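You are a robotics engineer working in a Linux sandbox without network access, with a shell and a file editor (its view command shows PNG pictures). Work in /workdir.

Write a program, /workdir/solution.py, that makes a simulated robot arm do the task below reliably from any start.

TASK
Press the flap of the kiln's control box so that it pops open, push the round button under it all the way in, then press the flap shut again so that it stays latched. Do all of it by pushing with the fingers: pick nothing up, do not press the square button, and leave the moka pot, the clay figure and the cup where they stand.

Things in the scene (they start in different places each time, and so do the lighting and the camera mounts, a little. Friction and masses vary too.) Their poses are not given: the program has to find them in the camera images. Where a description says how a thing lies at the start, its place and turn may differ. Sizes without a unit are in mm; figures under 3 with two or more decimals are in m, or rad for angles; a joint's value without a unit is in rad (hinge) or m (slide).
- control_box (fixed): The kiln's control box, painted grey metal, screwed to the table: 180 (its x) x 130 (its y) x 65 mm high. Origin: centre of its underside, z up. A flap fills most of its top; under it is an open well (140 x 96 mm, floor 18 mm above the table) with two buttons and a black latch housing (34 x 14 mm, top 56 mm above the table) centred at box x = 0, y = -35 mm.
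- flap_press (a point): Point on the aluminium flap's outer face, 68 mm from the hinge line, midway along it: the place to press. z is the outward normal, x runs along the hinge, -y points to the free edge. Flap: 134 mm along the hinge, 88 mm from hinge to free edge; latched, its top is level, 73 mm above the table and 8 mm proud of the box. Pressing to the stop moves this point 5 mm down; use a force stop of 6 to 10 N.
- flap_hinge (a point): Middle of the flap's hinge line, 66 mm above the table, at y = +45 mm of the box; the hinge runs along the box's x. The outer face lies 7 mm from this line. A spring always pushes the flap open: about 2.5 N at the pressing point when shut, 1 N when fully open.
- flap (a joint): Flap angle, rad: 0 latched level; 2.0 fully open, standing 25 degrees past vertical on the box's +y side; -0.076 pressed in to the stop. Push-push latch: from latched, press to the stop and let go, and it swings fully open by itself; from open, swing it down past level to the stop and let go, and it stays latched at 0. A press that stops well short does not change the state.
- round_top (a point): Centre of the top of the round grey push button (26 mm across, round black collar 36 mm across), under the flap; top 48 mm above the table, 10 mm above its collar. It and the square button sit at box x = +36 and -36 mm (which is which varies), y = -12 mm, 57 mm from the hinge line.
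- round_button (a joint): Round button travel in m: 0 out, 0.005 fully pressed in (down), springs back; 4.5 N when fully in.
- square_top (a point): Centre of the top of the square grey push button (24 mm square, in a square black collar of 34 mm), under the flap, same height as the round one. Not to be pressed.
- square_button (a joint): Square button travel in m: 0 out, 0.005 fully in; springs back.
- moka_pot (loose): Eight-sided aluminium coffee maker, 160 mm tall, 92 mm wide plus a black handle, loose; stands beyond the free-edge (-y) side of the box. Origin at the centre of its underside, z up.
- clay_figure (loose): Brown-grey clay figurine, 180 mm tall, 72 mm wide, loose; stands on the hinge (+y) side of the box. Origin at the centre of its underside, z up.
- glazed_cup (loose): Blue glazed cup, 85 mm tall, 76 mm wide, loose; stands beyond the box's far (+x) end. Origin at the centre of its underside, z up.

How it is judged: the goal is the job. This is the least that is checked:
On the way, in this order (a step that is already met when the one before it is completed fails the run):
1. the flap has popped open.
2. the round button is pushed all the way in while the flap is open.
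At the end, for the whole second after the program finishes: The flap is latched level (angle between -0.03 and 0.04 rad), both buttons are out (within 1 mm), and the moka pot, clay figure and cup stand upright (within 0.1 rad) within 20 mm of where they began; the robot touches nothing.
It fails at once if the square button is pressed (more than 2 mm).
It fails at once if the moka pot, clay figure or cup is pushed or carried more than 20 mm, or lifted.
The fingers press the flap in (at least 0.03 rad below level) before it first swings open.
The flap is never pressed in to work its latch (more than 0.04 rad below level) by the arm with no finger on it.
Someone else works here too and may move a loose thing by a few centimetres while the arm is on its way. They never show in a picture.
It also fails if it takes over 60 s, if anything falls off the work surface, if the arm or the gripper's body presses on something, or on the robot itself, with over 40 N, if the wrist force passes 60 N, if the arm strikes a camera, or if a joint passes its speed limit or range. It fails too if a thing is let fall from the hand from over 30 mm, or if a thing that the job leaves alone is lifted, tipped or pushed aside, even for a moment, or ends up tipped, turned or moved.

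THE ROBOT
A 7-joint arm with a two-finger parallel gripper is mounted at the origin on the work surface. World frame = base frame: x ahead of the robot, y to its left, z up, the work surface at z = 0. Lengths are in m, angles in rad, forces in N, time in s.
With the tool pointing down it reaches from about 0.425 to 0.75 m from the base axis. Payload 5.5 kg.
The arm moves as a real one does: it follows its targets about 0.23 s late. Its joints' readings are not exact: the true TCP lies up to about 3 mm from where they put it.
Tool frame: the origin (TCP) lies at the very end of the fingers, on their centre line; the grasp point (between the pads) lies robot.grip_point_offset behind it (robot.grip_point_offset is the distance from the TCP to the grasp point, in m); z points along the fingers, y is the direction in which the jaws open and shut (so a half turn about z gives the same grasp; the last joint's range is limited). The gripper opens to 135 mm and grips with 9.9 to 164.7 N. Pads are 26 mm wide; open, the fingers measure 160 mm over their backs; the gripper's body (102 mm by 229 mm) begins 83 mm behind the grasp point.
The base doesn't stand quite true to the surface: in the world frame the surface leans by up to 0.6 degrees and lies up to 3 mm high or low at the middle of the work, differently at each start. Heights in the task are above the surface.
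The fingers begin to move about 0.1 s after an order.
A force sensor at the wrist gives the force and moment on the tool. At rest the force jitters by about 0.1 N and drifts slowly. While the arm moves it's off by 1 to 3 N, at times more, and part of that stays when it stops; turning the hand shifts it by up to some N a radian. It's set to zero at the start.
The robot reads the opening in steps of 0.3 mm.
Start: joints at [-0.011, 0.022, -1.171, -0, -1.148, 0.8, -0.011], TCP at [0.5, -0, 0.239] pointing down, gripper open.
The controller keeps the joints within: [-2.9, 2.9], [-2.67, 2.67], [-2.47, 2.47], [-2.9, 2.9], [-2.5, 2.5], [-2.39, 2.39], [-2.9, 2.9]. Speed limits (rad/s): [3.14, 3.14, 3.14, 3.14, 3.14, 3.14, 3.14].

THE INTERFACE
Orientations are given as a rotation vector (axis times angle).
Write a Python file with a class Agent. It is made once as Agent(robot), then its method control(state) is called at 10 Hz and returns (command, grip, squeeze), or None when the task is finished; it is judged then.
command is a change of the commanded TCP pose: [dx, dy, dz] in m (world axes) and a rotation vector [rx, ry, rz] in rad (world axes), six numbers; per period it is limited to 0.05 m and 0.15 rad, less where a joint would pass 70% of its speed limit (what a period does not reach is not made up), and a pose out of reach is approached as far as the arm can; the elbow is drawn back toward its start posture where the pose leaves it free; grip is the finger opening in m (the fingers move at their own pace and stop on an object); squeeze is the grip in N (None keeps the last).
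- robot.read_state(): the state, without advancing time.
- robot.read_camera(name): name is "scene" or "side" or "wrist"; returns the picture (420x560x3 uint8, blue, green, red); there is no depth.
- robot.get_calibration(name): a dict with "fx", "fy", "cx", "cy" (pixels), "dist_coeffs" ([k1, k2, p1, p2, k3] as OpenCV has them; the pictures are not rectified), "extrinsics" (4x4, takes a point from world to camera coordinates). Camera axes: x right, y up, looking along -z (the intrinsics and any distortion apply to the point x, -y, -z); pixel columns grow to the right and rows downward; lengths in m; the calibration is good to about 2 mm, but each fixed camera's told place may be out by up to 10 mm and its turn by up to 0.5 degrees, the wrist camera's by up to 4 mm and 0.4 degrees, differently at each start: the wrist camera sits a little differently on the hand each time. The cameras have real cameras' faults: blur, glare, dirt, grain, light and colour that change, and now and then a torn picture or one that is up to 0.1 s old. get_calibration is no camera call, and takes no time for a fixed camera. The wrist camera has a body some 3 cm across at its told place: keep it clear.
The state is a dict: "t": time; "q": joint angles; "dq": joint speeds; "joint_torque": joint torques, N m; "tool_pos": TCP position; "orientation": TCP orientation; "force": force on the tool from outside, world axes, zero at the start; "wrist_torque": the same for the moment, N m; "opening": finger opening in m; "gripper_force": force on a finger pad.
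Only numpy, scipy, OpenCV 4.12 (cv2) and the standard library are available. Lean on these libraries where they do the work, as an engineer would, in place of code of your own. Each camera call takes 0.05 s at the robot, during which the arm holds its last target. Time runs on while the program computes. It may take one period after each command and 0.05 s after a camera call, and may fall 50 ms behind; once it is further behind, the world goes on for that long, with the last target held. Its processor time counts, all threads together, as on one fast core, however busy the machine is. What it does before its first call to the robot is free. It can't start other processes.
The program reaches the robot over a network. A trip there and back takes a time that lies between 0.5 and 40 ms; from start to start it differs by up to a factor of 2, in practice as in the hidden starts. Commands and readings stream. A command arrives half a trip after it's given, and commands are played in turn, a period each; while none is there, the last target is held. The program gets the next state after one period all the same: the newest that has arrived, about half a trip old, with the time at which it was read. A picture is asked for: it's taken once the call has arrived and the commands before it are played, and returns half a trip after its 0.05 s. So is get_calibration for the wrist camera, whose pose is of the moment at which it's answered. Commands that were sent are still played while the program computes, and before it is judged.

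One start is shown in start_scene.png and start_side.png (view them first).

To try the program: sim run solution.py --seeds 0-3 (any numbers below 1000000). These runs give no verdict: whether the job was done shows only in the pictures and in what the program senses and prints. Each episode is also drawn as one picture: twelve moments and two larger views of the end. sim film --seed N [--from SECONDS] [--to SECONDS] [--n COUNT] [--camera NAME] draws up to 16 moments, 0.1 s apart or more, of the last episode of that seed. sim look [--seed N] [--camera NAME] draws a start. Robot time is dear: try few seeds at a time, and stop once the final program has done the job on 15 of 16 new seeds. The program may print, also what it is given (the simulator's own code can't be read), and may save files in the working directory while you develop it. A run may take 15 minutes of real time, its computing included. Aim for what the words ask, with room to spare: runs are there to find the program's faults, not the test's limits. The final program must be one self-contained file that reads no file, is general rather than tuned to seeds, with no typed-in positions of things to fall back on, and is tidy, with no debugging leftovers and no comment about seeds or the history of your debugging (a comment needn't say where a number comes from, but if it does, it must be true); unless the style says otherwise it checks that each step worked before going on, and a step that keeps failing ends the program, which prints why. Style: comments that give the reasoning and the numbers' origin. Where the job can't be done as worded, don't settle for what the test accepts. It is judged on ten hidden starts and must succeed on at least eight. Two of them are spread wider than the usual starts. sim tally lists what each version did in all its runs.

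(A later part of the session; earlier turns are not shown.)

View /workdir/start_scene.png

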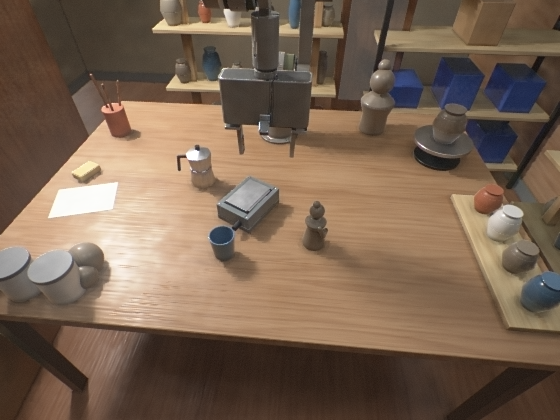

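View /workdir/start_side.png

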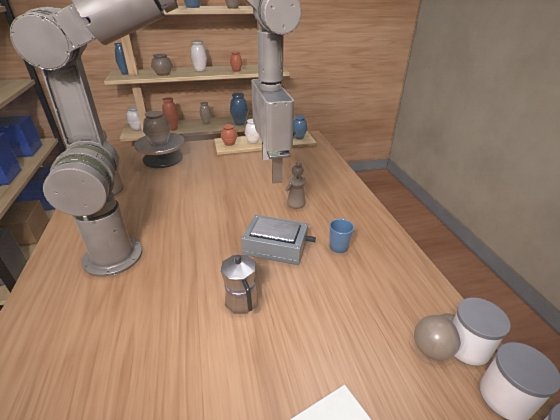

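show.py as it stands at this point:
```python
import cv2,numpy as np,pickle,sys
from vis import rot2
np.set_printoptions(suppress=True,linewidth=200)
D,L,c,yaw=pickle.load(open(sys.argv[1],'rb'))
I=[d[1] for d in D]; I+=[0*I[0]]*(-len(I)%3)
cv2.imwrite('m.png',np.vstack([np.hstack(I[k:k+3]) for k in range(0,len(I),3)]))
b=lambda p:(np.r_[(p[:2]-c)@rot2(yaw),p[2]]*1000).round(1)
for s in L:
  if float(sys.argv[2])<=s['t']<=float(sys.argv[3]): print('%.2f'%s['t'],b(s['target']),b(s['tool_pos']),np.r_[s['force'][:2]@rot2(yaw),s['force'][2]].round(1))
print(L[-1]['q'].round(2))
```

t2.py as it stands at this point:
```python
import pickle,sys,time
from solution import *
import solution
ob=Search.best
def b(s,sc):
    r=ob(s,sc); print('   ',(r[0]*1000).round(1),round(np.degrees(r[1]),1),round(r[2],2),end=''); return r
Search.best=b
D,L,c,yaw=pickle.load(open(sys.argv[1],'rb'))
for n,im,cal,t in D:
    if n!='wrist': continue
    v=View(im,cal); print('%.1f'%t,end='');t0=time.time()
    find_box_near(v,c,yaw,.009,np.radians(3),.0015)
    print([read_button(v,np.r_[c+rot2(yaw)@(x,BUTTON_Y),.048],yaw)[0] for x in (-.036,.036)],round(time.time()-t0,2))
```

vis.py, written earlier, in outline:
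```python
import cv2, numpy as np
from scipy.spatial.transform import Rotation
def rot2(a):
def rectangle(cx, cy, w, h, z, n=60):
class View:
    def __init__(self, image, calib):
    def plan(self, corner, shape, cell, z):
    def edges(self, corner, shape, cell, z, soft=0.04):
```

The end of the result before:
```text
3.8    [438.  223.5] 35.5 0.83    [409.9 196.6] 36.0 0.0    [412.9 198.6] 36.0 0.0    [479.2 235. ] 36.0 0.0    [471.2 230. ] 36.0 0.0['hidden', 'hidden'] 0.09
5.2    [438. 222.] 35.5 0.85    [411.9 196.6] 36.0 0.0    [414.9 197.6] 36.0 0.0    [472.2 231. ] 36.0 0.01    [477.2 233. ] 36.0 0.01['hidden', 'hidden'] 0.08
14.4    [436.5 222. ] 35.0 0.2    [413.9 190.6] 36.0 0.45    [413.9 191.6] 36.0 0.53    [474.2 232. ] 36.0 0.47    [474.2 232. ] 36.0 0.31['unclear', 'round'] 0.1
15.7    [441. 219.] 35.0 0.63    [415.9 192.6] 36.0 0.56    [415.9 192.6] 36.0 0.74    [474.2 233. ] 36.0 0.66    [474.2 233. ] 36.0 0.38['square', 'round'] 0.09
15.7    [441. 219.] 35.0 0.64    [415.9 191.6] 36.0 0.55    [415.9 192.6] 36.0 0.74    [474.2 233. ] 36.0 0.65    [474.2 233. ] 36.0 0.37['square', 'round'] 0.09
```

```bash
cd /workdir; cat solution.py logwrap.txt > dev.py; sim run dev.py --seeds 13-14
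```

```text
seed 13: ran (36.08 s, 0.52 s of it while the program computed)
  peaks (forces smoothed over 0.04 s; joint_speed as a share of its limit): {'wrist_N': 48.73, 'joint_speed': 0.31}
  printed:
    Stopped: the hand ran into something.
    data/run_86104650.pkl
seed 14: ran (43.28 s, 0.53 s of it while the program computed)
  peaks (forces smoothed over 0.04 s; joint_speed as a share of its limit): {'wrist_N': 11.95, 'joint_speed': 0.45}
  printed:
    Done: flap opened, round button pushed in, flap latched again.
    data/run_68629975.pkl
seed 13 drawn, picture: /workdir/pics/film_4_13.png
seed 14 drawn, picture: /workdir/pics/film_4_14.png
2 run
```

```bash
cd /workdir; python3 show.py data/run_86104650.pkl 29 37; python3 show.py data/run_68629975.pkl 8 45 | awk 'NR%2==0'; python3 t2.py data/run_86104650.pkl;python3 t2.py data/run_68629975.pkl; sim film --seed 13 --from 30 --to 35 --camera side --n 12
```

View /workdir/pics/film_4_13.png

```text
29.07 [ -0.  101.  114.5] [ -1.8 109.  115.5] [ 0.5 -0.3  0.3]
29.17 [ -0.  100.7 114.7] [ -1.2 105.8 115.3] [ 0.8 -0.3 -0.1]
29.27 [ -0.   99.7 115.2] [ -0.6 103.4 115.3] [ 0.8 -0.4 -0.4]
29.37 [  0.   98.2 116. ] [ -0.2 102.1 115.5] [-0.2  1.4  0.5]
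29.47 [  0.   96.  117.1] [  0.  100.7 116. ] [-0.6  1.7  1.2]
29.57 [  0.   93.2 118.4] [  0.1  99.1 116.7] [-0.1  1.4  1.5]
29.67 [ -0.   89.7 119.8] [  0.2  96.8 117.6] [-0.3  1.7  1.3]
29.77 [ -0.   85.6 121.3] [  0.3  94.1 118.7] [-0.6  1.8  2.1]
29.87 [ -0.   80.8 122.7] [  0.3  90.7 120. ] [0.1 1.9 1.4]
29.97 [ -0.   75.5 123.9] [  0.3  86.8 121.4] [-0.3  1.5  2.1]
30.07 [ -0.   69.6 124.9] [  0.4  82.  122.7] [-0.8  0.8  0.9]
30.17 [  0.   63.8 125.8] [  0.5  76.5 123.9] [-0.8  1.   0.2]
30.27 [ -0.   58.9 127. ] [  0.5  71.  124.8] [-0.1  1.1 -1. ]
30.37 [  0.   53.5 127.8] [  0.7  65.6 125.8] [ 0.4  1.2 -1.9]
30.47 [  0.   47.9 128.2] [  0.8  60.4 127. ] [ 0.9  1.3 -1.8]
30.57 [ -0.  42. 128.] [  0.9  55.1 127.9] [ 0.8  2.1 -1.3]
30.67 [ -0.   35.9 127.3] [  0.8  49.5 128.4] [ 0.4  2.1 -1.1]
30.77 [ -0.   29.7 126.1] [  0.8  43.7 128.4] [ 1.1  1.3 -0.9]
30.87 [ -0.   23.6 124.2] [  0.8  37.7 127.9] [ 0.7  2.1 -1.3]
30.97 [ -0.   17.6 121.7] [  0.8  31.6 126.8] [ 0.6  2.  -0.8]
31.07 [ -0.   11.9 118.6] [  0.8  25.5 125.1] [ 1.3  1.7 -0.3]
31.17 [  0.    6.5 115.1] [  0.8  19.6 122.8] [ 0.5  2.1 -0.3]
31.27 [  0.    1.5 111.2] [  0.8  13.8 120. ] [ 0.9  2.1 -0.1]
31.37 [ -0.  -3. 107.] [  0.8   8.3 116.6] [0.4 2.7 0.4]
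31.47 [  0.   -7.  102.5] [  0.7   3.2 112.9] [0.5 2.  0.4]
31.57 [ -0.  -10.5  98. ] [  0.7  -1.4 108.8] [0.7 1.8 0.1]
31.67 [  0.  -13.5  93.6] [  0.7  -5.6 104.6] [1.1 1.7 0.8]
31.77 [ -0.  -15.9  89.3] [  0.7  -9.2 100.2] [1.2 2.2 0.6]
31.87 [ -0.  -17.9  85.2] [  0.7 -12.4  95.8] [0.3 0.9 0.7]
31.97 [  0.  -19.5  81.5] [  0.7 -15.   91.5] [0.5 1.8 1. ]
32.07 [  0.  -20.7  78.3] [  0.7 -17.2  87.4] [0.5 1.8 1.1]
32.17 [  0.  -21.6  75.5] [  0.7 -18.9  83.7] [0.7 2.1 1.2]
32.27 [ -0.  -22.3  73.3] [  0.5 -19.4  82. ] [-6.   5.2 26.3]
32.37 [ -0.  -22.3  74.3] [  0.4 -19.5  81.5] [-10.8   6.   42.1]
32.47 [ -0.  -22.3  77.2] [  0.4 -19.6  81.3] [-12.5   6.1  47.4]
32.57 [ -0.  -22.3  81.9] [  0.4 -19.5  81.4] [-11.    7.8  42.1]
32.67 [ -0.  -22.3  88.3] [  0.3 -19.6  81.6] [-6.2 10.2 35.2]
32.77 [ -0.  -22.3  96.3] [  0.5 -19.5  82.2] [-3.1 11.5 17.6]
32.87 [ -0.  -22.3 105.6] [  0.7 -20.4  84.3] [1.4 1.1 0.3]
32.97 [ -0.  -22.3 116.1] [ -0.4 -22.   90.6] [ 0.3  0.2 -0. ]
33.07 [ -0.  -22.3 127.4] [ -0.3 -22.2 100.7] [-0.   0.3  0.9]
33.17 [ -0.  -22.3 139.4] [  0.2 -22.  112.1] [0.3 0.8 0. ]
33.27 [ -0.  -22.3 151.7] [  0.4 -21.9 123.8] [ 0.3 -0.3 -0. ]
33.37 [ -0.  -22.3 163.9] [  0.4 -21.9 135.7] [ 1.3 -0.7 -0.7]
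33.47 [ -0.  -22.3 175.9] [  0.5 -21.8 148. ] [ 0.4 -0.4 -0.1]
33.57 [ -0.  -22.3 187.2] [  0.6 -21.8 160.6] [1.  0.2 0.2]
33.67 [ -0.  -22.3 197.7] [  0.7 -21.7 173.5] [ 1.4  0.5 -1.2]
33.77 [ -0.  -22.3 207.1] [  0.8 -21.6 186.3] [ 0.3 -0.1 -0.3]
33.87 [ -0.  -22.3 215. ] [  0.8 -21.7 198.3] [0.8 0.3 1.1]
33.97 [ -0.  -22.3 221.5] [  0.2 -22.  206.8] [ 0.9 -0.3  0.3]
34.07 [ -0.  -22.3 226.2] [ -0.6 -22.6 213.6] [ 1.  -0.2 -0.1]
34.17 [ -0.  -22.3 229. ] [ -1.4 -23.1 219.3] [ 0.9 -0.1  0.5]
34.27 [ -0.  -22.3 230. ] [ -0.9 -22.7 224. ] [ 0.8 -0.6  0.2]
34.37 [ -0.  -22.3 230. ] [ -0.4 -22.4 227.4] [ 0.6 -0.4  0.1]
34.47 [ -0.  -22.3 230. ] [ -0.2 -22.3 229.1] [ 0.6 -0.4  0. ]
34.57 [ -0.  -22.3 230. ] [ -0.  -22.2 229.8] [ 0.7 -0.4 -0.1]
34.67 [ -0.  -22.3 230. ] [  0.1 -22.1 230.2] [ 0.6 -0.2 -0.2]
34.77 [ -0.  -22.3 230. ] [  0.1 -22.1 230.3] [ 0.5 -0.4 -0.3]
[ 0.    0.43 -0.77  0.   -0.92  1.02 -1.01]
8.17 [ -0. -23.  81.] [  0.5 -22.9  82.5] [0.4 0.3 0.2]
8.37 [ -0. -23.  80.] [  0.6 -22.9  81.7] [0.1 0.2 0.3]
8.57 [ -0. -23.  79.] [  0.  -23.4  80.8] [ 0.2 -0.1 -0.1]
8.77 [ -0. -23.  78.] [  0.  -23.5  79.8] [0.3 0.1 0.1]
8.97 [ -0. -23.  77.] [  0.  -23.5  78.8] [ 0.4  0.1 -0.2]
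9.17 [ -0. -23.  76.] [  0.  -23.5  77.8] [0.5 0.1 0.1]
9.37 [ -0. -23.  75.] [  0.  -23.5  76.8] [ 0.2  0.1 -0.2]
9.57 [ -0. -23.  74.] [  0.  -23.5  75.8] [0.1 0.2 0.1]
9.77 [ -0. -23.  73.] [  0.  -23.5  74.8] [0.1 0.2 0.1]
9.97 [ -0. -23.  72.] [  0.  -23.5  73.8] [ 0.2  0.1 -0.2]
10.17 [ -0. -23.  71.] [  0.  -23.5  72.8] [ 0.5  0.2 -0. ]
10.37 [ -0. -23.  70.] [  0.  -23.5  71.9] [-0.5  0.   1.7]
10.57 [ -0.  -23.   69.8] [  0.1 -23.6  71. ] [-1.5 -1.4  2.7]
10.77 [ -0.  -23.   69.5] [  0.1 -23.6  70.5] [-1.8 -2.   2.6]
10.97 [ -0.  -23.   69.3] [  0.1 -23.6  70.2] [-1.7 -2.2  3.4]
11.17 [ -0. -23.  69.] [  0.1 -23.6  70. ] [-1.9 -2.8  3.3]
11.37 [ -0.  -23.   68.8] [  0.1 -23.6  69.7] [-1.8 -3.1  3.3]
11.57 [ -0.  -23.   68.6] [  0.1 -23.6  69.5] [-1.6 -3.2  3.5]
11.77 [ -0.  -23.   68.3] [  0.1 -23.6  69.2] [-1.6 -3.6  3.3]
11.97 [ -0.  -23.   68.1] [  0.1 -23.6  69. ] [-0.9 -3.6  3.2]
12.17 [ -0.  -23.   67.8] [  0.1 -23.6  68.7] [-0.9 -3.9  3.3]
12.37 [ -0.  -23.   67.6] [  0.5 -23.   68.4] [-1.1 -3.5  3.4]
12.57 [ -0.  -23.   67.4] [  0.4 -22.9  68.3] [ 0.6 -4.2  3.3]
12.77 [ -0.  -23.   67.1] [  0.4 -22.9  68. ] [ 0.  -3.9  3.6]
12.97 [ -0.  -23.   66.9] [  0.5 -23.   67.8] [-2.1 -2.4  6.7]
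13.17 [ -0.  -23.   66.8] [  0.5 -23.   67.8] [-2.2 -2.2  9.3]
13.37 [ -0.  -23.   66.8] [  0.5 -23.   67.7] [-2.4 -2.2 10.4]
13.57 [ -0.  -23.   69.6] [  0.5 -23.   67.7] [-2.5 -2.2 10.6]
13.77 [ -0.  -23.   76.3] [  0.5 -23.   67.7] [-2.5 -2.2 10.6]
13.97 [ -0.  -23.   83.1] [  1.1 -23.5  69.4] [0.3 0.9 1.4]
14.17 [ -0.  -23.   85.9] [  0.5 -22.8  77.1] [1.  0.  0.6]
14.37 [ -0.  -29.6  88.3] [  0.3 -22.9  83.6] [0.5 1.8 0.8]
14.57 [ -0.  -45.5  93.9] [  0.5 -28.8  91.2] [-0.4  0.8  1. ]
14.77 [ -0.  -61.4  99.6] [  0.2 -42.1  95.4] [-0.   0.9  0.7]
14.97 [ -0.  -68.  101.9] [  0.6 -57.5  99.3] [-0.   0.2  0.1]
15.17 [ -0.  -68.  101.9] [  0.5 -65.6 101.7] [ 0.  -0.2  0.1]
15.37 [ -0.  -68.  101.9] [  0.5 -67.5 102.3] [ 0.2  0.  -0.1]
15.57 [ -0.  -68.  101.9] [  0.6 -67.8 102.4] [ 0.2 -0.   0.1]
15.77 [ -0.  -68.  101.9] [  0.6 -68.  102.5] [0.3 0.1 0. ]
15.97 [ -0.  -68.  101.9] [  0.6 -68.  102.5] [ 0.3  0.2 -0.2]
16.17 [ -0.  -50.2 104.4] [  0.7 -68.  102.5] [0.3 0.2 0.1]
16.37 [  0.  -14.8 109.4] [ -1.1 -53.4 104.6] [ 0.3  0.3 -0.2]
16.57 [  0.    3.  111.9] [  0.2 -23.  109.2] [0.5 1.5 0.1]
16.77 [  0.    3.  111.9] [  0.6  -2.8 112. ] [0.3 0.9 0.4]
16.97 [  0.    3.  111.9] [  0.6   2.  112.4] [0.3 0.1 0.2]
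17.27 [  0.    3.  111.9] [  0.5   2.9 112.4] [0.3 0.2 0.2]
17.57 [-12.6  -2.5 100.5] [  0.1   3.4 111.7] [ 0.4 -0.4  0.5]
17.77 [-32.9 -11.4  82.1] [ -9.   -0.6 102.4] [0.7 1.5 0.1]
17.97 [-36.4 -12.9  78.9] [-26.7  -8.4  87.2] [ 0.2 -0.3 -0.3]
18.17 [-36.4 -12.9  78.9] [-34.6 -11.6  80.8] [ 0.2  0.  -0.4]
18.37 [-36.4 -12.9  78.9] [-36.8 -12.6  79.7] [ 0.1 -0.  -0.3]
18.57 [-36.4 -12.9  73.8] [-37.2 -12.4  79.1] [0.5 0.3 0.1]
18.77 [-36.4 -12.9  62.4] [-36.5 -13.2  75.6] [0.3 0.3 0.5]
18.97 [-36.4 -12.9  53.3] [-35.6 -14.2  68.1] [ 0.1 -0.6  0.3]
19.17 [-36.4 -12.9  51.9] [-36.  -13.7  57.9] [ 0.  -0.3  0.1]
19.37 [-36.4 -12.9  51.9] [-36.3 -13.5  53.6] [ 0.2 -0.1 -0. ]
19.57 [-36.4 -12.9  51.9] [-36.3 -13.4  52.7] [ 0.1  0.  -0.1]
19.77 [-36.4 -12.9  51.9] [-36.3 -13.4  52.5] [ 0.2  0.1 -0. ]
19.97 [-36.4 -12.9  51.4] [-36.3 -13.5  52.5] [ 0.2  0.1 -0. ]
20.17 [-36.4 -12.9  50.4] [-36.3 -13.4  52.1] [0.3 0.1 0.1]
20.37 [-36.4 -12.9  49.4] [-36.6 -13.2  51.4] [ 0.3  0.1 -0.1]
20.57 [-36.4 -12.9  48.4] [-36.4 -13.4  50.1] [ 0.4  0.  -0.2]
20.77 [-36.4 -12.9  47.4] [-36.4 -13.3  49.1] [ 0.2  0.2 -0.2]
20.97 [-36.4 -12.9  46.4] [-36.4 -13.3  48.2] [ 0.4  0.2 -0.1]
21.17 [-36.4 -12.9  45.4] [-36.4 -13.4  47.2] [-0.   0.1  0.9]
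21.37 [-36.4 -12.9  44.8] [-36.4 -13.4  46.3] [-0.1  0.3  1.9]
21.57 [-36.4 -12.9  44.6] [-36.4 -13.4  45.6] [-0.1  0.2  2.1]
21.77 [-36.4 -12.9  44.3] [-36.4 -13.4  45.2] [-0.   0.4  2.5]
21.97 [-36.4 -12.9  44.1] [-36.1 -13.2  45. ] [-1.8 -1.2  2.6]
22.17 [-36.4 -12.9  43.8] [-36.1 -13.1  44.7] [-1.8 -1.4  2.8]
22.37 [-36.4 -12.9  43.6] [-36.1 -13.1  44.5] [-1.7 -1.5  3. ]
22.57 [-36.4 -12.9  43.4] [-36.1 -13.1  44.2] [-1.7 -1.5  3.1]
22.77 [-36.4 -12.9  43.1] [-36.1 -13.1  44. ] [-1.6 -1.6  3.3]
22.97 [-36.4 -12.9  42.9] [-36.1 -13.1  43.8] [-1.6 -1.5  3.4]
23.17 [-36.4 -12.9  42.6] [-36.1 -13.1  43.5] [-1.5 -1.6  3.5]
23.37 [-36.4 -12.9  42.4] [-36.1 -13.1  43.3] [-1.5 -1.8  3.9]
23.57 [-36.4 -12.9  42.2] [-36.1 -13.1  43. ] [-1.3 -1.8  3.9]
23.77 [-36.4 -12.9  41.9] [-36.1 -13.1  42.8] [-1.4 -2.1  3.8]
23.97 [-36.4 -12.9  41.7] [-36.1 -13.1  42.6] [-1.5 -2.2  4.1]
24.17 [-36.4 -12.9  41.4] [-36.1 -13.1  42.3] [-1.4 -2.1  4.2]
24.37 [-36.4 -12.9  41.2] [-36.1 -13.2  42.1] [-1.9 -2.   5.9]
24.57 [-36.4 -12.9  41. ] [-36.1 -13.2  42.1] [-2.3 -1.5  8.5]
24.77 [-36.4 -12.9  41. ] [-36.1 -13.2  42.1] [-2.8 -1.4 10.8]
24.97 [-36.4 -12.9  42.4] [-36.1 -13.2  42. ] [-2.9 -1.2 11.5]
25.17 [-36.4 -12.9  52.7] [-36.1 -13.2  42. ] [-2.9 -1.2 11.5]
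25.37 [-36.4 -12.9  67.2] [-35.7 -13.5  44.7] [ 0.  -0.5  1.3]
25.57 [-36.4 -12.9  77.5] [-36.4 -12.7  60.2] [-0.4 -0.1 -0.7]
25.77 [-36.4 -12.9  82.4] [-35.9 -13.3  73.7] [-0.   0.1  0.1]
25.97 [-36.4 -12.9 107.3] [-36.  -13.1  82.7] [ 0.3 -0.2 -1.2]
26.17 [-36.4 -12.9 142.5] [-35.9 -13.2 104.1] [ 0.3  0.5 -1.1]
26.37 [-36.4 -12.9 167.4] [-35.7 -13.5 135.7] [ 0.3 -0.3  0.5]
26.57 [-35.7 -10.4 170.9] [-35.7 -13.4 160.9] [0.4 0.2 0.8]
26.77 [-30.1   8.8 170.9] [-36.6 -11.3 169.4] [-0.9 -0.7 -0.6]
26.97 [-20.8  41.1 170.9] [-30.9   4.5 174.6] [-0.6 -1.1  0.4]
27.17 [-10.6  76.2 170.9] [-23.1  35.5 173.1] [ 0.1 -1.  -0. ]
27.37 [ -2.9 103.  170.9] [-13.5  68.8 173.1] [ 1.5 -0.6 -0.1]
27.57 [ -0.  113.  170.9] [ -5.5  96.  172.9] [1.  0.5 0. ]
27.77 [ -0.  113.  170.9] [ -0.8 109.7 172. ] [-0.   1.   0.3]
27.97 [ -0.  113.  170.9] [  0.2 112.7 171.6] [ 0.1  0.2 -0.1]
28.17 [ -0.  113.  168.2] [  0.5 113.2 171.5] [ 0.2  0.  -0.1]
28.37 [ -0.  113.  149.6] [  0.  113.6 167.9] [0.1 0.  0.8]
28.57 [ -0.  113.  126.4] [ -1.4 114.5 152.5] [-0.4 -0.2  0.1]
28.77 [ -0. 113. 116.] [  0.1 113.6 132.3] [ 0.3  0.7 -0.2]
28.97 [ -0. 107. 116.] [  0.7 113.2 120.8] [-0.1  0.2 -0.4]
29.17 [  0. 101. 116.] [  1.8 109.8 118.8] [0.3 0.  0.4]
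29.37 [  0.   99.7 116.7] [ -0.4 104.8 114.6] [-0.2  0.6 -0.9]
29.57 [  0.   96.  118.6] [  1.2 100.3 116.2] [ 0.4 -0.1  0.1]
29.77 [ -0.   89.7 121.3] [  1.8  96.1 118.5] [ 0.4  1.  -1.1]
29.97 [  0.   80.8 124.2] [  1.4  90.6 121.3] [ 1.   1.2 -0.4]
30.17 [  0.   69.6 126.4] [  1.1  82.5 124.2] [1.6 1.2 0.3]
30.37 [  0.   58.9 128.5] [  0.4  71.4 126.5] [0.9 1.5 0.2]
30.57 [  0.   47.9 129.7] [ -0.1  61.  128.3] [ 0.8  1.5 -1.5]
30.77 [ -0.   35.9 128.8] [ -0.2  50.1 129.6] [ 0.3  1.7 -2. ]
30.97 [ -0.   23.6 125.7] [  0.   38.2 129.3] [-0.2  2.8 -0.5]
31.17 [ -0.   11.9 120.1] [  0.2  26.  126.7] [0.1 2.5 0.5]
31.37 [  0.    1.5 112.7] [  0.1  14.4 121.7] [ 0.3  3.  -0. ]
31.57 [  0.  -7. 104.] [ -1.    4.8 114.9] [1.8 2.1 1.5]
31.77 [ -0.  -13.5  95.1] [ -1.4  -3.8 106.7] [-0.5  2.2 -0.1]
31.97 [ -0.  -17.9  86.7] [  1.  -13.   99.6] [-0.7  1.9  0.8]
32.17 [ -0.  -20.7  79.8] [  1.9 -18.7  91.5] [1.3 1.8 1.2]
32.37 [  0.  -22.3  74.8] [  1.4 -21.3  83. ] [2.3 0.7 2.4]
32.57 [ -0.  -22.9  72.2] [  0.6 -22.5  77. ] [2.4 0.4 1.7]
32.77 [ -0.  -23.   71.9] [  0.2 -23.   73.7] [1.8 0.8 1.5]
32.97 [ -0.  -23.   71.9] [  0.1 -23.2  72.7] [1.9 0.7 1.6]
33.17 [ -0.  -23.   71.9] [  0.1 -23.2  72.5] [1.8 1.  1.5]
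33.37 [ -0.  -23.   71.9] [  0.1 -23.2  72.5] [1.4 1.2 1.5]
33.57 [ -0.  -23.   71.8] [  0.1 -23.2  72.4] [1.1 1.5 1.5]
33.77 [ -0.  -23.   71.6] [  0.1 -23.3  72.4] [0.8 1.8 1.3]
33.97 [ -0.  -23.   71.3] [  0.2 -23.3  72.3] [-0.3  1.4  1.3]
34.17 [ -0.  -23.   71.1] [  0.2 -23.4  71.9] [-0.6 -0.2  1.9]
34.37 [ -0.  -23.   70.8] [  0.2 -23.4  71.8] [-0.5 -0.8  2.5]
34.57 [ -0.  -23.   70.6] [  0.2 -23.4  71.6] [-0.3 -1.3  2.6]
34.77 [ -0.  -23.   70.4] [  0.2 -23.4  71.5] [-0.4 -1.7  2.5]
34.97 [ -0.  -23.   70.1] [  0.2 -23.5  70.9] [-0.6 -3.   3. ]
35.17 [ -0.  -23.   69.9] [  0.2 -23.5  70.5] [-0.7 -3.   3.1]
35.37 [ -0.  -23.   69.6] [  0.2 -23.4  70.4] [ 0.3 -3.4  3.1]
35.57 [ -0.  -23.   69.4] [  0.2 -23.4  70.1] [-0.4 -2.1  3.2]
35.77 [ -0.  -23.   69.2] [  0.2 -23.4  70. ] [-0.3 -2.4  3.3]
35.97 [ -0.  -23.   68.9] [  0.2 -23.4  69.8] [-0.5 -2.7  3.2]
36.17 [ -0.  -23.   68.7] [  0.2 -23.5  69.7] [-0.4 -3.   3.1]
36.37 [ -0.  -23.   68.4] [  0.2 -23.5  69.5] [-0.3 -3.4  3.1]
36.57 [ -0.  -23.   68.2] [  0.2 -23.4  69.3] [ 0.5 -3.2  3.3]
36.77 [ -0. -23.  68.] [  0.1 -23.2  68.8] [ 2.1 -2.6  2.8]
36.97 [ -0.  -23.   67.7] [  0.  -23.2  68.3] [ 1.7 -2.5  3.2]
37.17 [ -0.  -23.   67.5] [  0.1 -23.2  68. ] [ 0.5 -1.9  3. ]
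37.37 [ -0.  -23.   67.2] [  0.1 -23.2  67.9] [ 0.3 -1.7  3.7]
37.57 [ -0. -23.  67.] [  0.1 -23.3  67.8] [ 0.1 -1.6  5.5]
37.77 [ -0.  -23.   66.9] [  0.1 -23.3  67.8] [-0.2 -1.2  7.8]
37.97 [ -0.  -23.   66.9] [  0.1 -23.3  67.7] [-0.5 -1.2  8.9]
38.17 [ -0.  -23.   69.7] [  0.1 -23.3  67.7] [-0.4 -1.1  9.1]
38.37 [ -0.  -23.   76.4] [  0.1 -23.3  67.7] [-0.5 -1.1  9. ]
38.57 [ -0.  -23.   83.1] [  0.6 -23.7  69.6] [-0.2  0.9  1.4]
38.77 [ -0.  -23.   85.9] [  0.1 -22.4  77.2] [ 0.6  0.2 -0.4]
38.97 [ -0.  -29.6  88.3] [  0.7 -23.2  83.9] [ 0.   0.1 -0.6]
39.17 [ -0.  -45.5  93.9] [  0.6 -29.   91.4] [0.6 0.2 0.7]
39.37 [ -0.  -61.4  99.6] [  0.2 -42.   95.3] [ 0.6 -0.5 -0. ]
39.57 [ -0.  -68.  101.9] [  0.5 -57.2  99.3] [ 0.3 -0.2  0.4]
39.77 [ -0.  -68.  101.9] [  0.5 -65.5 101.7] [ 0.5 -0.4  0.2]
39.97 [ -0.  -68.  101.9] [  0.6 -67.4 102.3] [0.4 0.2 0.1]
40.17 [ -0.  -68.  101.9] [  0.6 -67.7 102.4] [ 0.1 -0.  -0.2]
40.37 [ -0.  -68.  101.9] [  0.7 -67.9 102.5] [ 0.3  0.2 -0.1]
40.57 [ -0.  -68.  101.9] [  0.7 -68.  102.5] [ 0.2  0.1 -0.1]
40.77 [ -0.  -50.2 104.4] [  0.7 -68.  102.5] [ 0.3  0.1 -0. ]
40.97 [  0.  -14.8 109.4] [ -1.  -53.3 104.6] [-0.5 -0.5  0.6]
41.17 [  0.    3.  111.9] [  0.3 -22.9 109.2] [ 0.4  0.8 -0.7]
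41.37 [  0.    3.  111.9] [  0.7  -2.7 112. ] [ 0.4  0.8 -0.3]
41.57 [  0.    3.  111.9] [  0.7   2.1 112.4] [ 0.3  0.  -0. ]
41.87 [  0.    3.  111.9] [  0.5   3.  112.4] [ 0.1 -0.1 -0. ]
2.4    [654.5  28.5] -32.0 0.89    [620.6  31.4] -32.0 0.0    [619.6  31.4] -32.0 0.0    [684.7  -4.8] -32.0 0.0    [683.7  -4.8] -32.0 0.01['hidden', 'hidden'] 0.09
2.6    [654.5  28.5] -32.0 0.89    [617.6  33.4] -32.0 0.0    [611.6  36.4] -32.0 0.0    [677.7   5.2] -32.0 0.0    [684.7  -5.8] -32.0 0.01['hidden', 'hidden'] 0.08
3.7    [654.5  28.5] -32.0 0.89    [623.6  43.4] -32.0 0.0    [622.6  43.4] -32.0 0.0    [684.7   5.2] -32.0 0.0    [678.7   3.2] -32.0 0.01['hidden', 'hidden'] 0.08
3.9    [654.5  28.5] -32.0 0.89    [623.6  43.4] -32.0 0.0    [621.6  43.4] -32.0 0.0    [6.837e+02 2.000e-01] -32.0 0.01    [681.7   1.2] -32.0 0.01['hidden', 'hidden'] 0.08
16.6    [650.   22.5] -32.5 0.68    [617.6  37.4] -32.0 0.5    [617.6  37.4] -32.0 0.7    [677.7  -0.8] -32.0 0.75    [677.7  -0.8] -32.0 0.42['square', 'round'] 0.08
16.8    [650.   22.5] -32.5 0.68    [617.6  37.4] -32.0 0.5    [617.6  37.4] -32.0 0.69    [677.7  -0.8] -32.0 0.75    [677.7  -0.8] -32.0 0.42['square', 'round'] 0.08
3.6    [ 465.  -156.5] 23.5 0.83    [ 438.  -183.1] 24.0 0.0    [ 438.  -183.1] 24.0 0.0    [ 504.8 -158.8] 24.0 0.0    [ 508.8 -158.8] 24.0 0.0['hidden', 'hidden'] 0.06
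3.8    [ 465.  -156.5] 23.5 0.83    [ 438.  -183.1] 24.0 0.0    [ 439.  -182.1] 24.0 0.0    [ 506.8 -158.8] 24.0 0.0    [ 508.8 -158.8] 24.0 0.0['hidden', 'hidden'] 0.05
4.9    [ 465.  -156.5] 24.0 0.8    [ 438.  -184.1] 24.0 0.0    [ 440.  -187.1] 24.0 0.0    [ 508.8 -148.8] 24.0 0.0    [ 508.8 -158.8] 24.0 0.0['hidden', 'hidden'] 0.05
5.1    [ 465.  -156.5] 24.0 0.81    [ 438.  -184.1] 24.0 0.0    [ 440.  -184.1] 24.0 0.0    [ 508.8 -158.8] 24.0 0.0    [ 508.8 -158.8] 24.0 0.0['hidden', 'hidden'] 0.06
17.1    [ 466.5 -162.5] 23.5 0.61    [ 437.  -183.1] 24.0 0.8    [ 437.  -183.1] 24.0 0.42    [ 502.8 -154.8] 24.0 0.5    [ 502.8 -153.8] 24.0 0.66['round', 'square'] 0.05
17.3    [ 468.  -162.5] 23.5 0.61    [ 437.  -183.1] 24.0 0.8    [ 437.  -183.1] 24.0 0.41    [ 502.8 -154.8] 24.0 0.51    [ 502.8 -153.8] 24.0 0.67['round', 'square'] 0.05
41.7    [ 463.5 -159.5] 24.0 0.62    [ 443.  -179.1] 24.0 0.0    [ 443.  -188.1] 24.0 0.0    [ 506.8 -158.8] 24.0 0.0    [ 507.8 -158.8] 24.0 0.01['hidden', 'hidden'] 0.06
41.9    [ 463.5 -158. ] 23.5 0.62    [ 431.  -188.1] 24.0 0.0    [ 431.  -182.1] 24.0 0.0    [ 504.8 -157.8] 24.0 0.0    [ 505.8 -157.8] 24.0 0.0['hidden', 'hidden'] 0.06
picture: /workdir/pics/part_0_13.png
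```

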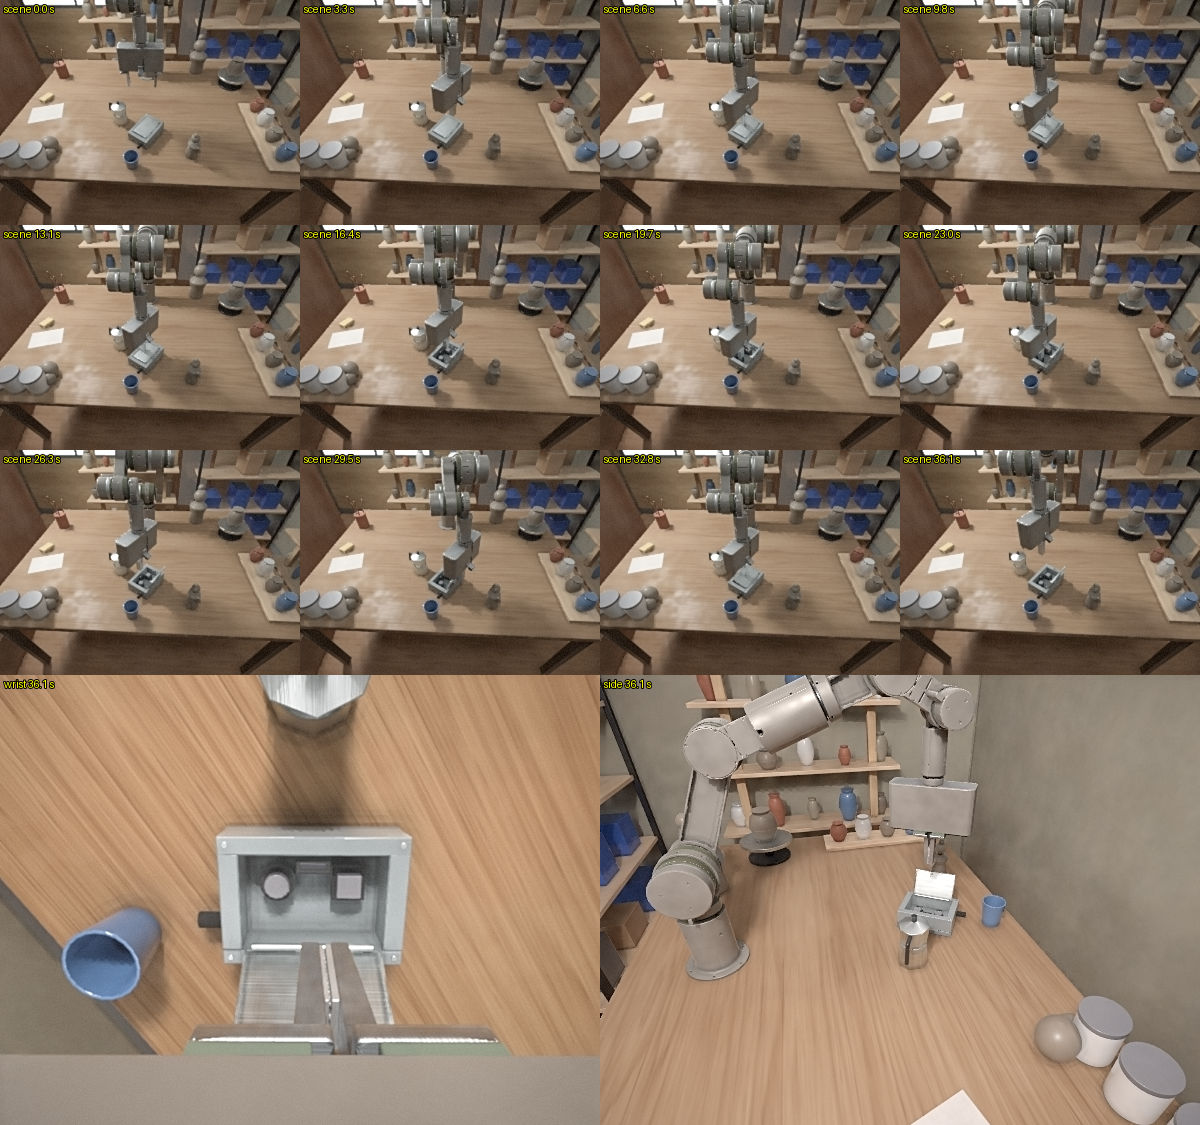

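View /workdir/pics/part_0_13.png

```bash
cd /workdir; python3 show.py data/run_86104650.pkl 7 25 | awk 'NR%3==0'; sim film --seed 13 --from 31.9 --to 33.0 --camera wrist --n 6
```

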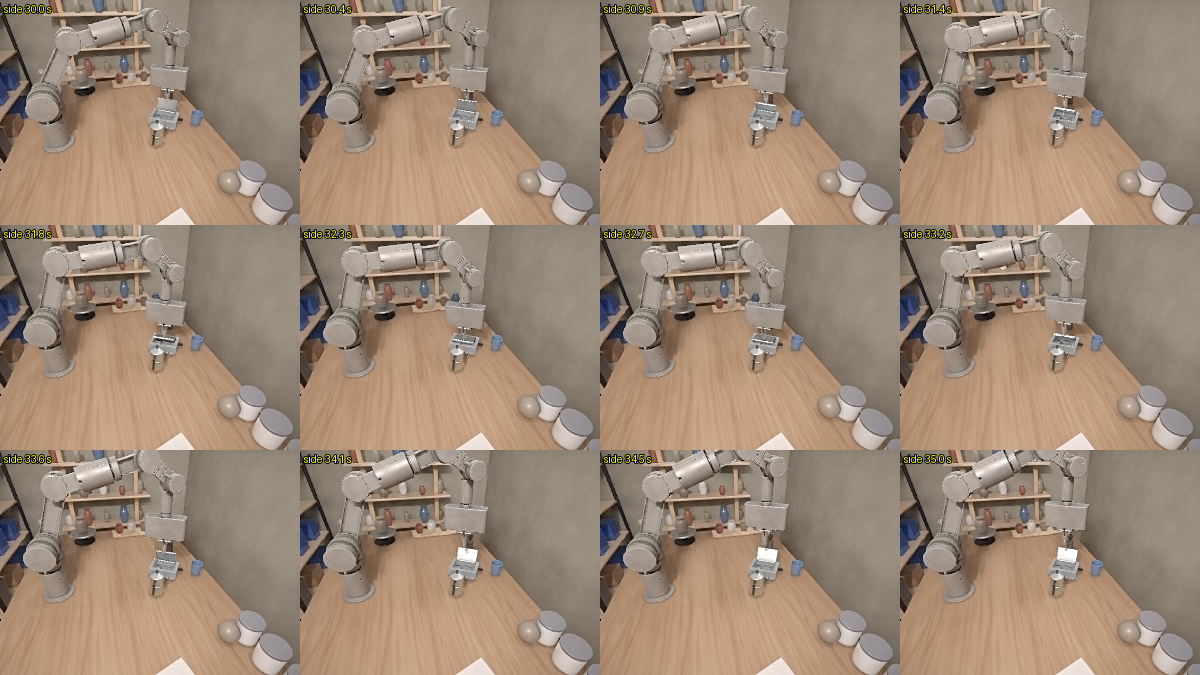

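```text
7.29 [  0.  -23.   79.5] [  0.6 -22.4  83.2] [ 0.7 -0.4  0.1]
7.59 [  0. -23.  78.] [  0.3 -22.6  80.1] [ 0.7 -0.5  0.1]
7.89 [  0.  -23.   76.5] [  0.3 -22.6  78.3] [ 0.7 -0.2  0.1]
8.19 [  0. -23.  75.] [  0.3 -22.5  76.7] [ 0.6 -0.2  0.3]
8.49 [  0.  -23.   73.5] [ -0.  -22.8  75.2] [ 0.7 -0.3  0.1]
8.79 [  0. -23.  72.] [ -0.1 -22.8  73.7] [ 0.6 -0.4  0.3]
9.09 [  0.  -23.   70.5] [  0.3 -23.4  72.2] [ 0.7 -0.3 -0. ]
9.39 [  0. -23.  69.] [  0.2 -23.5  70.8] [ 0.5 -1.1  2. ]
9.69 [  0.  -23.   68.6] [  0.2 -23.5  69.6] [ 1.4 -2.9  2.8]
9.99 [  0.  -23.   68.3] [  0.2 -23.5  69.1] [ 0.9 -3.3  2.7]
10.29 [  0.  -23.   67.9] [  0.2 -23.5  68.7] [ 0.2 -3.6  3.3]
10.59 [  0.  -23.   67.6] [  0.2 -23.5  68.3] [-0.4 -3.8  3.3]
10.89 [  0.  -23.   67.2] [  0.3 -23.4  68. ] [-1.3 -2.8  3.1]
11.19 [  0.  -23.   66.8] [  0.4 -23.4  67.6] [-1.4 -2.7  3.1]
11.49 [  0.  -23.   66.5] [  0.5 -23.3  67.3] [-1.7 -2.4  3.1]
11.79 [  0.  -23.   66.1] [  0.5 -23.3  66.9] [-1.4 -2.6  3.1]
12.09 [  0.  -23.   65.8] [  0.5 -23.1  66.6] [ 0.4 -4.   2.8]
12.39 [  0.  -23.   65.4] [  0.5 -22.7  66.5] [ 0.5 -3.6  3.1]
12.69 [  0.  -23.   65.2] [  0.5 -22.7  66.2] [-0.1 -4.5 10.4]
12.99 [  0.  -23.   65.9] [  0.5 -22.7  66.2] [-0.  -4.4 10.6]
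13.29 [  0.  -23.   74.8] [  0.5 -22.7  66.2] [-0.1 -4.5 10.7]
13.59 [  0.  -23.   83.7] [  1.8 -21.8  72. ] [-0.   0.6  0.8]
13.89 [  0.  -29.6  86.8] [  0.3 -22.9  81.3] [0.8 1.2 1.2]
14.19 [ -0.  -54.1  95.5] [  2.2 -34.3  92.6] [0.3 1.7 0.9]
14.49 [ -0.  -68.  100.4] [ -0.8 -58.7  98. ] [ 0.5 -0.7 -0.1]
14.79 [ -0.  -68.  100.4] [  0.  -67.1 100.7] [ 0.8 -0.5  0.1]
15.09 [ -0.  -68.  100.4] [  0.2 -67.7 100.9] [ 0.7 -0.3  0.1]
15.39 [ -0.  -68.  100.4] [  0.2 -67.8 100.9] [ 0.7 -0.3 -0.1]
15.69 [ -0.  -50.3 102.9] [  0.2 -67.8 100.9] [ 0.8 -0.2 -0.1]
15.99 [  0.   -1.8 109.7] [  1.5 -37.9 106.4] [0.6 0.3 0.2]
16.29 [  0.    3.  110.4] [  0.6  -2.5 110.4] [ 0.3  0.1 -0.3]
16.59 [  0.    3.  110.4] [  0.3   2.7 110.9] [ 0.8 -0.2  0.1]
17.07 [12.1 -2.4 99. ] [  0.7   3.4 110.2] [ 0.3 -0.2  0.2]
17.37 [ 35.2 -12.5  77.4] [16.7 -5.1 92.2] [ 1.4 -0.  -1.4]
17.67 [ 35.2 -12.5  77.4] [ 33.1 -12.1  79.2] [ 0.7 -0.2 -0.1]
17.97 [ 35.2 -12.5  76.1] [ 35.1 -12.3  78.2] [ 0.4 -0.3  0. ]
18.27 [ 35.2 -12.5  60.9] [ 38.3 -10.5  76.7] [ 1.4 -0.1  0.7]
18.57 [ 35.2 -12.5  50.4] [ 36.2 -11.9  59.2] [ 0.8 -0.6 -0.6]
18.87 [ 35.2 -12.5  50.4] [ 35.6 -12.2  51.8] [ 0.9 -0.3  0. ]
19.17 [ 35.2 -12.5  50.4] [ 35.5 -12.2  51.1] [ 0.6 -0.3  0.1]
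19.47 [ 35.2 -12.5  49.9] [ 35.6 -12.2  51. ] [ 0.7 -0.3 -0.1]
19.77 [ 35.2 -12.5  48.4] [ 35.6 -12.2  50.2] [ 0.6 -0.2 -0.1]
20.07 [ 35.2 -12.5  46.9] [ 35.3 -12.4  48.4] [ 0.4 -0.3 -0. ]
20.37 [ 35.2 -12.5  45.4] [ 35.2 -12.4  47. ] [ 0.8 -0.3  0.1]
20.67 [ 35.2 -12.5  43.9] [ 35.1 -12.5  45.6] [ 1.  -0.9  0.7]
20.97 [ 35.2 -12.5  43.2] [ 35.2 -12.4  44.3] [-0.7 -1.6  2.3]
21.27 [ 35.2 -12.5  42.8] [ 35.2 -12.4  43.6] [-1.3 -2.1  2.7]
21.57 [ 35.2 -12.5  42.5] [ 35.3 -12.4  43.3] [-1.4 -2.2  3. ]
21.87 [ 35.2 -12.5  42.1] [ 35.3 -12.4  42.9] [-1.5 -2.2  3.2]
22.17 [ 35.2 -12.5  41.7] [ 35.3 -12.4  42.6] [-1.6 -2.2  3.6]
22.47 [ 35.2 -12.5  41.4] [ 35.3 -12.4  42.2] [-1.9 -2.4  3.7]
22.77 [ 35.2 -12.5  41. ] [ 35.3 -12.4  41.8] [-2.1 -2.4  3.9]
23.07 [ 35.2 -12.5  40.7] [ 35.3 -12.4  41.5] [-2.1 -2.2  4. ]
23.37 [ 35.2 -12.5  40.3] [ 35.3 -12.4  41.1] [-2.3 -2.3  4.4]
23.67 [ 35.2 -12.5  39.9] [ 35.5 -12.3  40.9] [-1.7 -2.4  4.4]
23.97 [ 35.2 -12.5  39.6] [ 35.6 -12.2  40.5] [-2.6 -2.8  5.9]
24.27 [ 35.2 -12.5  39.2] [ 35.6 -12.2  40.5] [-2.2 -2.3  7.6]
24.57 [ 35.2 -12.5  39.1] [ 35.6 -12.2  40.4] [-4.1 -3.6 11.4]
24.87 [ 35.2 -12.5  44.7] [ 35.6 -12.2  40.4] [-4.1 -3.4 11.4]
picture: /workdir/pics/part_1_13.png
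```

View /workdir/pics/part_1_13.png

```bash
cd /workdir; cat > tq.py <<'E'
import numpy as np,pickle,sys
from vis import rot2
np.set_printoptions(suppress=True,linewidth=200)
D,L,c,yaw=pickle.load(open(sys.argv[1],'rb'))
b=lambda p:np.r_[p[:2]@rot2(yaw),p[2]]
for s in L:
  if float(sys.argv[2])<=s['t']<=float(sys.argv[3]): print('%.2f'%s['t'],s['tool_pos'][2].round(4),b(s['force']).round(1),b(s['wrist_torque']).round(3),s['opening'],round(s['gripper_force'],1),s['joint_torque'].round(1))
E
python3 tq.py data/run_86104650.pkl 31.9 33; python3 tq.py data/run_86104650.pkl 12.3 13;python3 tq.py data/run_86104650.pkl 8.3 8.6; python3 tq.py data/run_86104650.pkl 24.4 24.8
```

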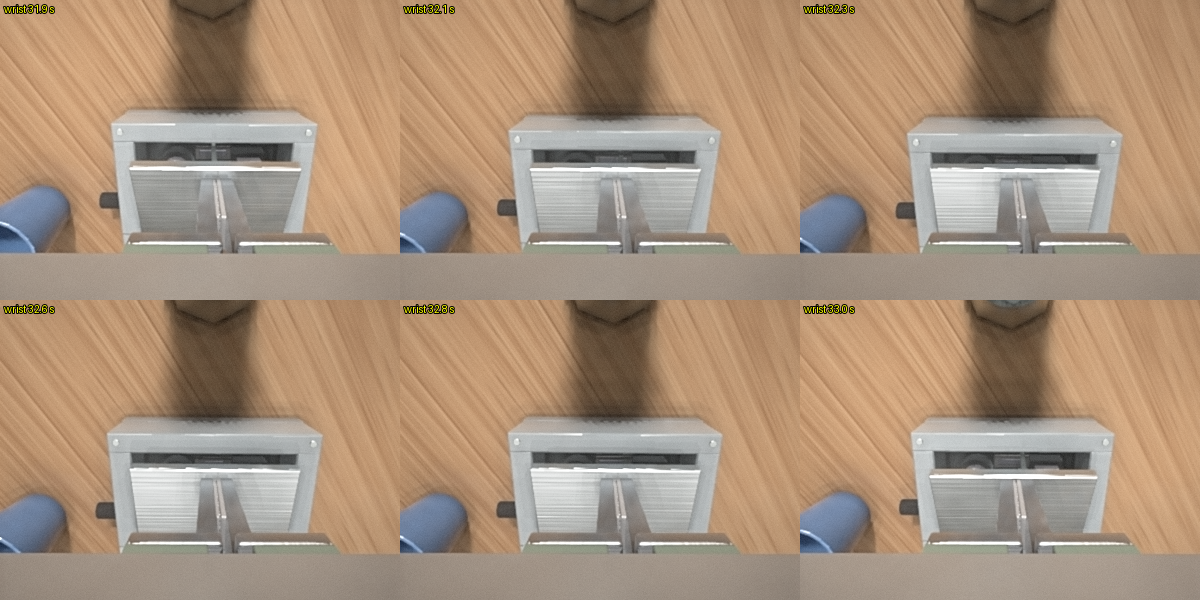

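```text
31.97 0.0915 [0.5 1.8 1. ] [ 0.511  0.006 -0.044] 0.000322 0.9 [-12.7 -94.7  25.1   2.1  -2.   -4.5  -0.9]
32.07 0.0874 [0.5 1.8 1.1] [ 0.559  0.025 -0.045] 0.000322 1.0 [-12.9 -94.4  25.    2.9  -2.1  -4.4  -0.9]
32.17 0.0837 [0.7 2.1 1.2] [ 0.53   0.012 -0.038] 0.000322 1.0 [-12.7 -94.2  25.1   3.6  -2.2  -4.4  -0.9]
32.27 0.082 [-6.   5.2 26.3] [ 1.076  1.816 -0.15 ] 0.000322 13.2 [-17.5 -77.3  15.1   2.4  -2.4  -6.3  -1.1]
32.37 0.0815 [-10.8   6.   42.1] [ 1.149  3.036 -0.214] 0.000322 21.4 [-19.5 -67.3   9.8   1.5  -1.9  -7.9  -1.2]
32.47 0.0813 [-12.5   6.1  47.4] [ 1.182  3.493 -0.241] 0.000322 23.9 [-20.3 -63.6   8.    1.   -1.7  -8.5  -1.2]
32.57 0.0814 [-11.    7.8  42.1] [ 1.6    3.101 -0.219] 0.000322 21.1 [-20.6 -67.1  13.5   0.7  -2.2  -7.5  -1.2]
32.67 0.0816 [-6.2 10.2 35.2] [ 2.321  1.905 -0.181] 0.000322 18.1 [-20.6 -71.8  31.2   0.6  -4.1  -4.5  -1.1]
32.77 0.0822 [-3.1 11.5 17.6] [ 2.835  1.011 -0.124] 0.000322 9.6 [-20.  -81.2  47.5   0.6  -5.1   1.   -1. ]
32.87 0.0843 [1.4 1.1 0.3] [ 0.275 -0.102 -0.03 ] 0.000322 0.6 [-11.6 -92.7  61.    0.5  -1.7   6.3  -0.9]
32.97 0.0906 [ 0.3  0.2 -0. ] [ 0.188 -0.037 -0.024] 0.000322 0.4 [ -11.6 -101.2   60.    -0.1   -1.8    5.1   -0.9]
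12.39 0.0665 [ 0.5 -3.6  3.1] [-0.819  0.017  0.004] 0.000322 1.6 [-11.  -27.7  23.6   7.2  10.6  -5.8  -1.1]
12.49 0.0664 [ 1.1 -3.4  3.8] [-0.787 -0.035  0.003] 0.000322 1.7 [-11.  -27.4  24.3   7.1  10.7  -6.   -1.1]
12.59 0.0663 [-0.4 -4.6  9.7] [-1.012  0.299  0.03 ] 0.000322 5.0 [-11.  -26.9  23.3   7.1   9.9  -6.1  -1.1]
12.69 0.0662 [-0.1 -4.5 10.4] [-0.98   0.26   0.027] 0.000322 5.3 [-10.9 -26.5  22.9   7.1   9.9  -6.3  -1.1]
12.79 0.0662 [-0.2 -4.5 10.6] [-0.957  0.237  0.025] 0.000322 5.5 [-10.9 -26.3  22.7   7.1   9.9  -6.4  -1. ]
12.89 0.0662 [-0.1 -4.3 10.7] [-0.955  0.232  0.024] 0.000322 5.5 [-11.  -26.2  22.7   7.1   9.8  -6.5  -1.1]
12.99 0.0662 [-0.  -4.4 10.6] [-0.951  0.23   0.019] 0.000322 5.5 [-11.  -26.3  22.9   7.1   9.8  -6.4  -1. ]
8.39 0.0757 [ 0.6 -0.2  0.2] [-0.011 -0.025 -0.03 ] 0.000322 0.0 [-11.6 -28.9  26.4 -10.3  -1.1  -4.7  -0.9]
8.49 0.0752 [ 0.7 -0.3  0.1] [-0.014 -0.026 -0.015] 0.000322 0.0 [-11.6 -28.9  26.4 -10.7  -0.8  -4.8  -1. ]
8.59 0.0747 [ 0.7 -0.2 -0.1] [-0.009 -0.023 -0.024] 0.000322 0.0 [-11.5 -28.9  26.4 -11.1  -0.4  -4.8  -1. ]
24.47 0.0404 [-4.3 -3.6 11.1] [-0.761  1.336  0.005] 0.000322 5.4 [-11.2 -29.1  24.   -4.9  10.3  -7.3  -1. ]
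24.57 0.0404 [-4.1 -3.6 11.4] [-0.753  1.314  0.005] 0.000322 5.5 [-11.2 -28.9  23.9  -4.9  10.3  -7.4  -1. ]
24.67 0.0404 [-4.  -3.5 11.3] [-0.737  1.298  0.005] 0.000322 5.6 [-11.2 -28.9  23.8  -4.9  10.3  -7.4  -1. ]
24.77 0.0404 [-4.2 -3.5 11.5] [-0.735  1.298  0.006] 0.000322 5.6 [-11.2 -29.1  24.2  -4.9  10.2  -7.4  -1. ]
```

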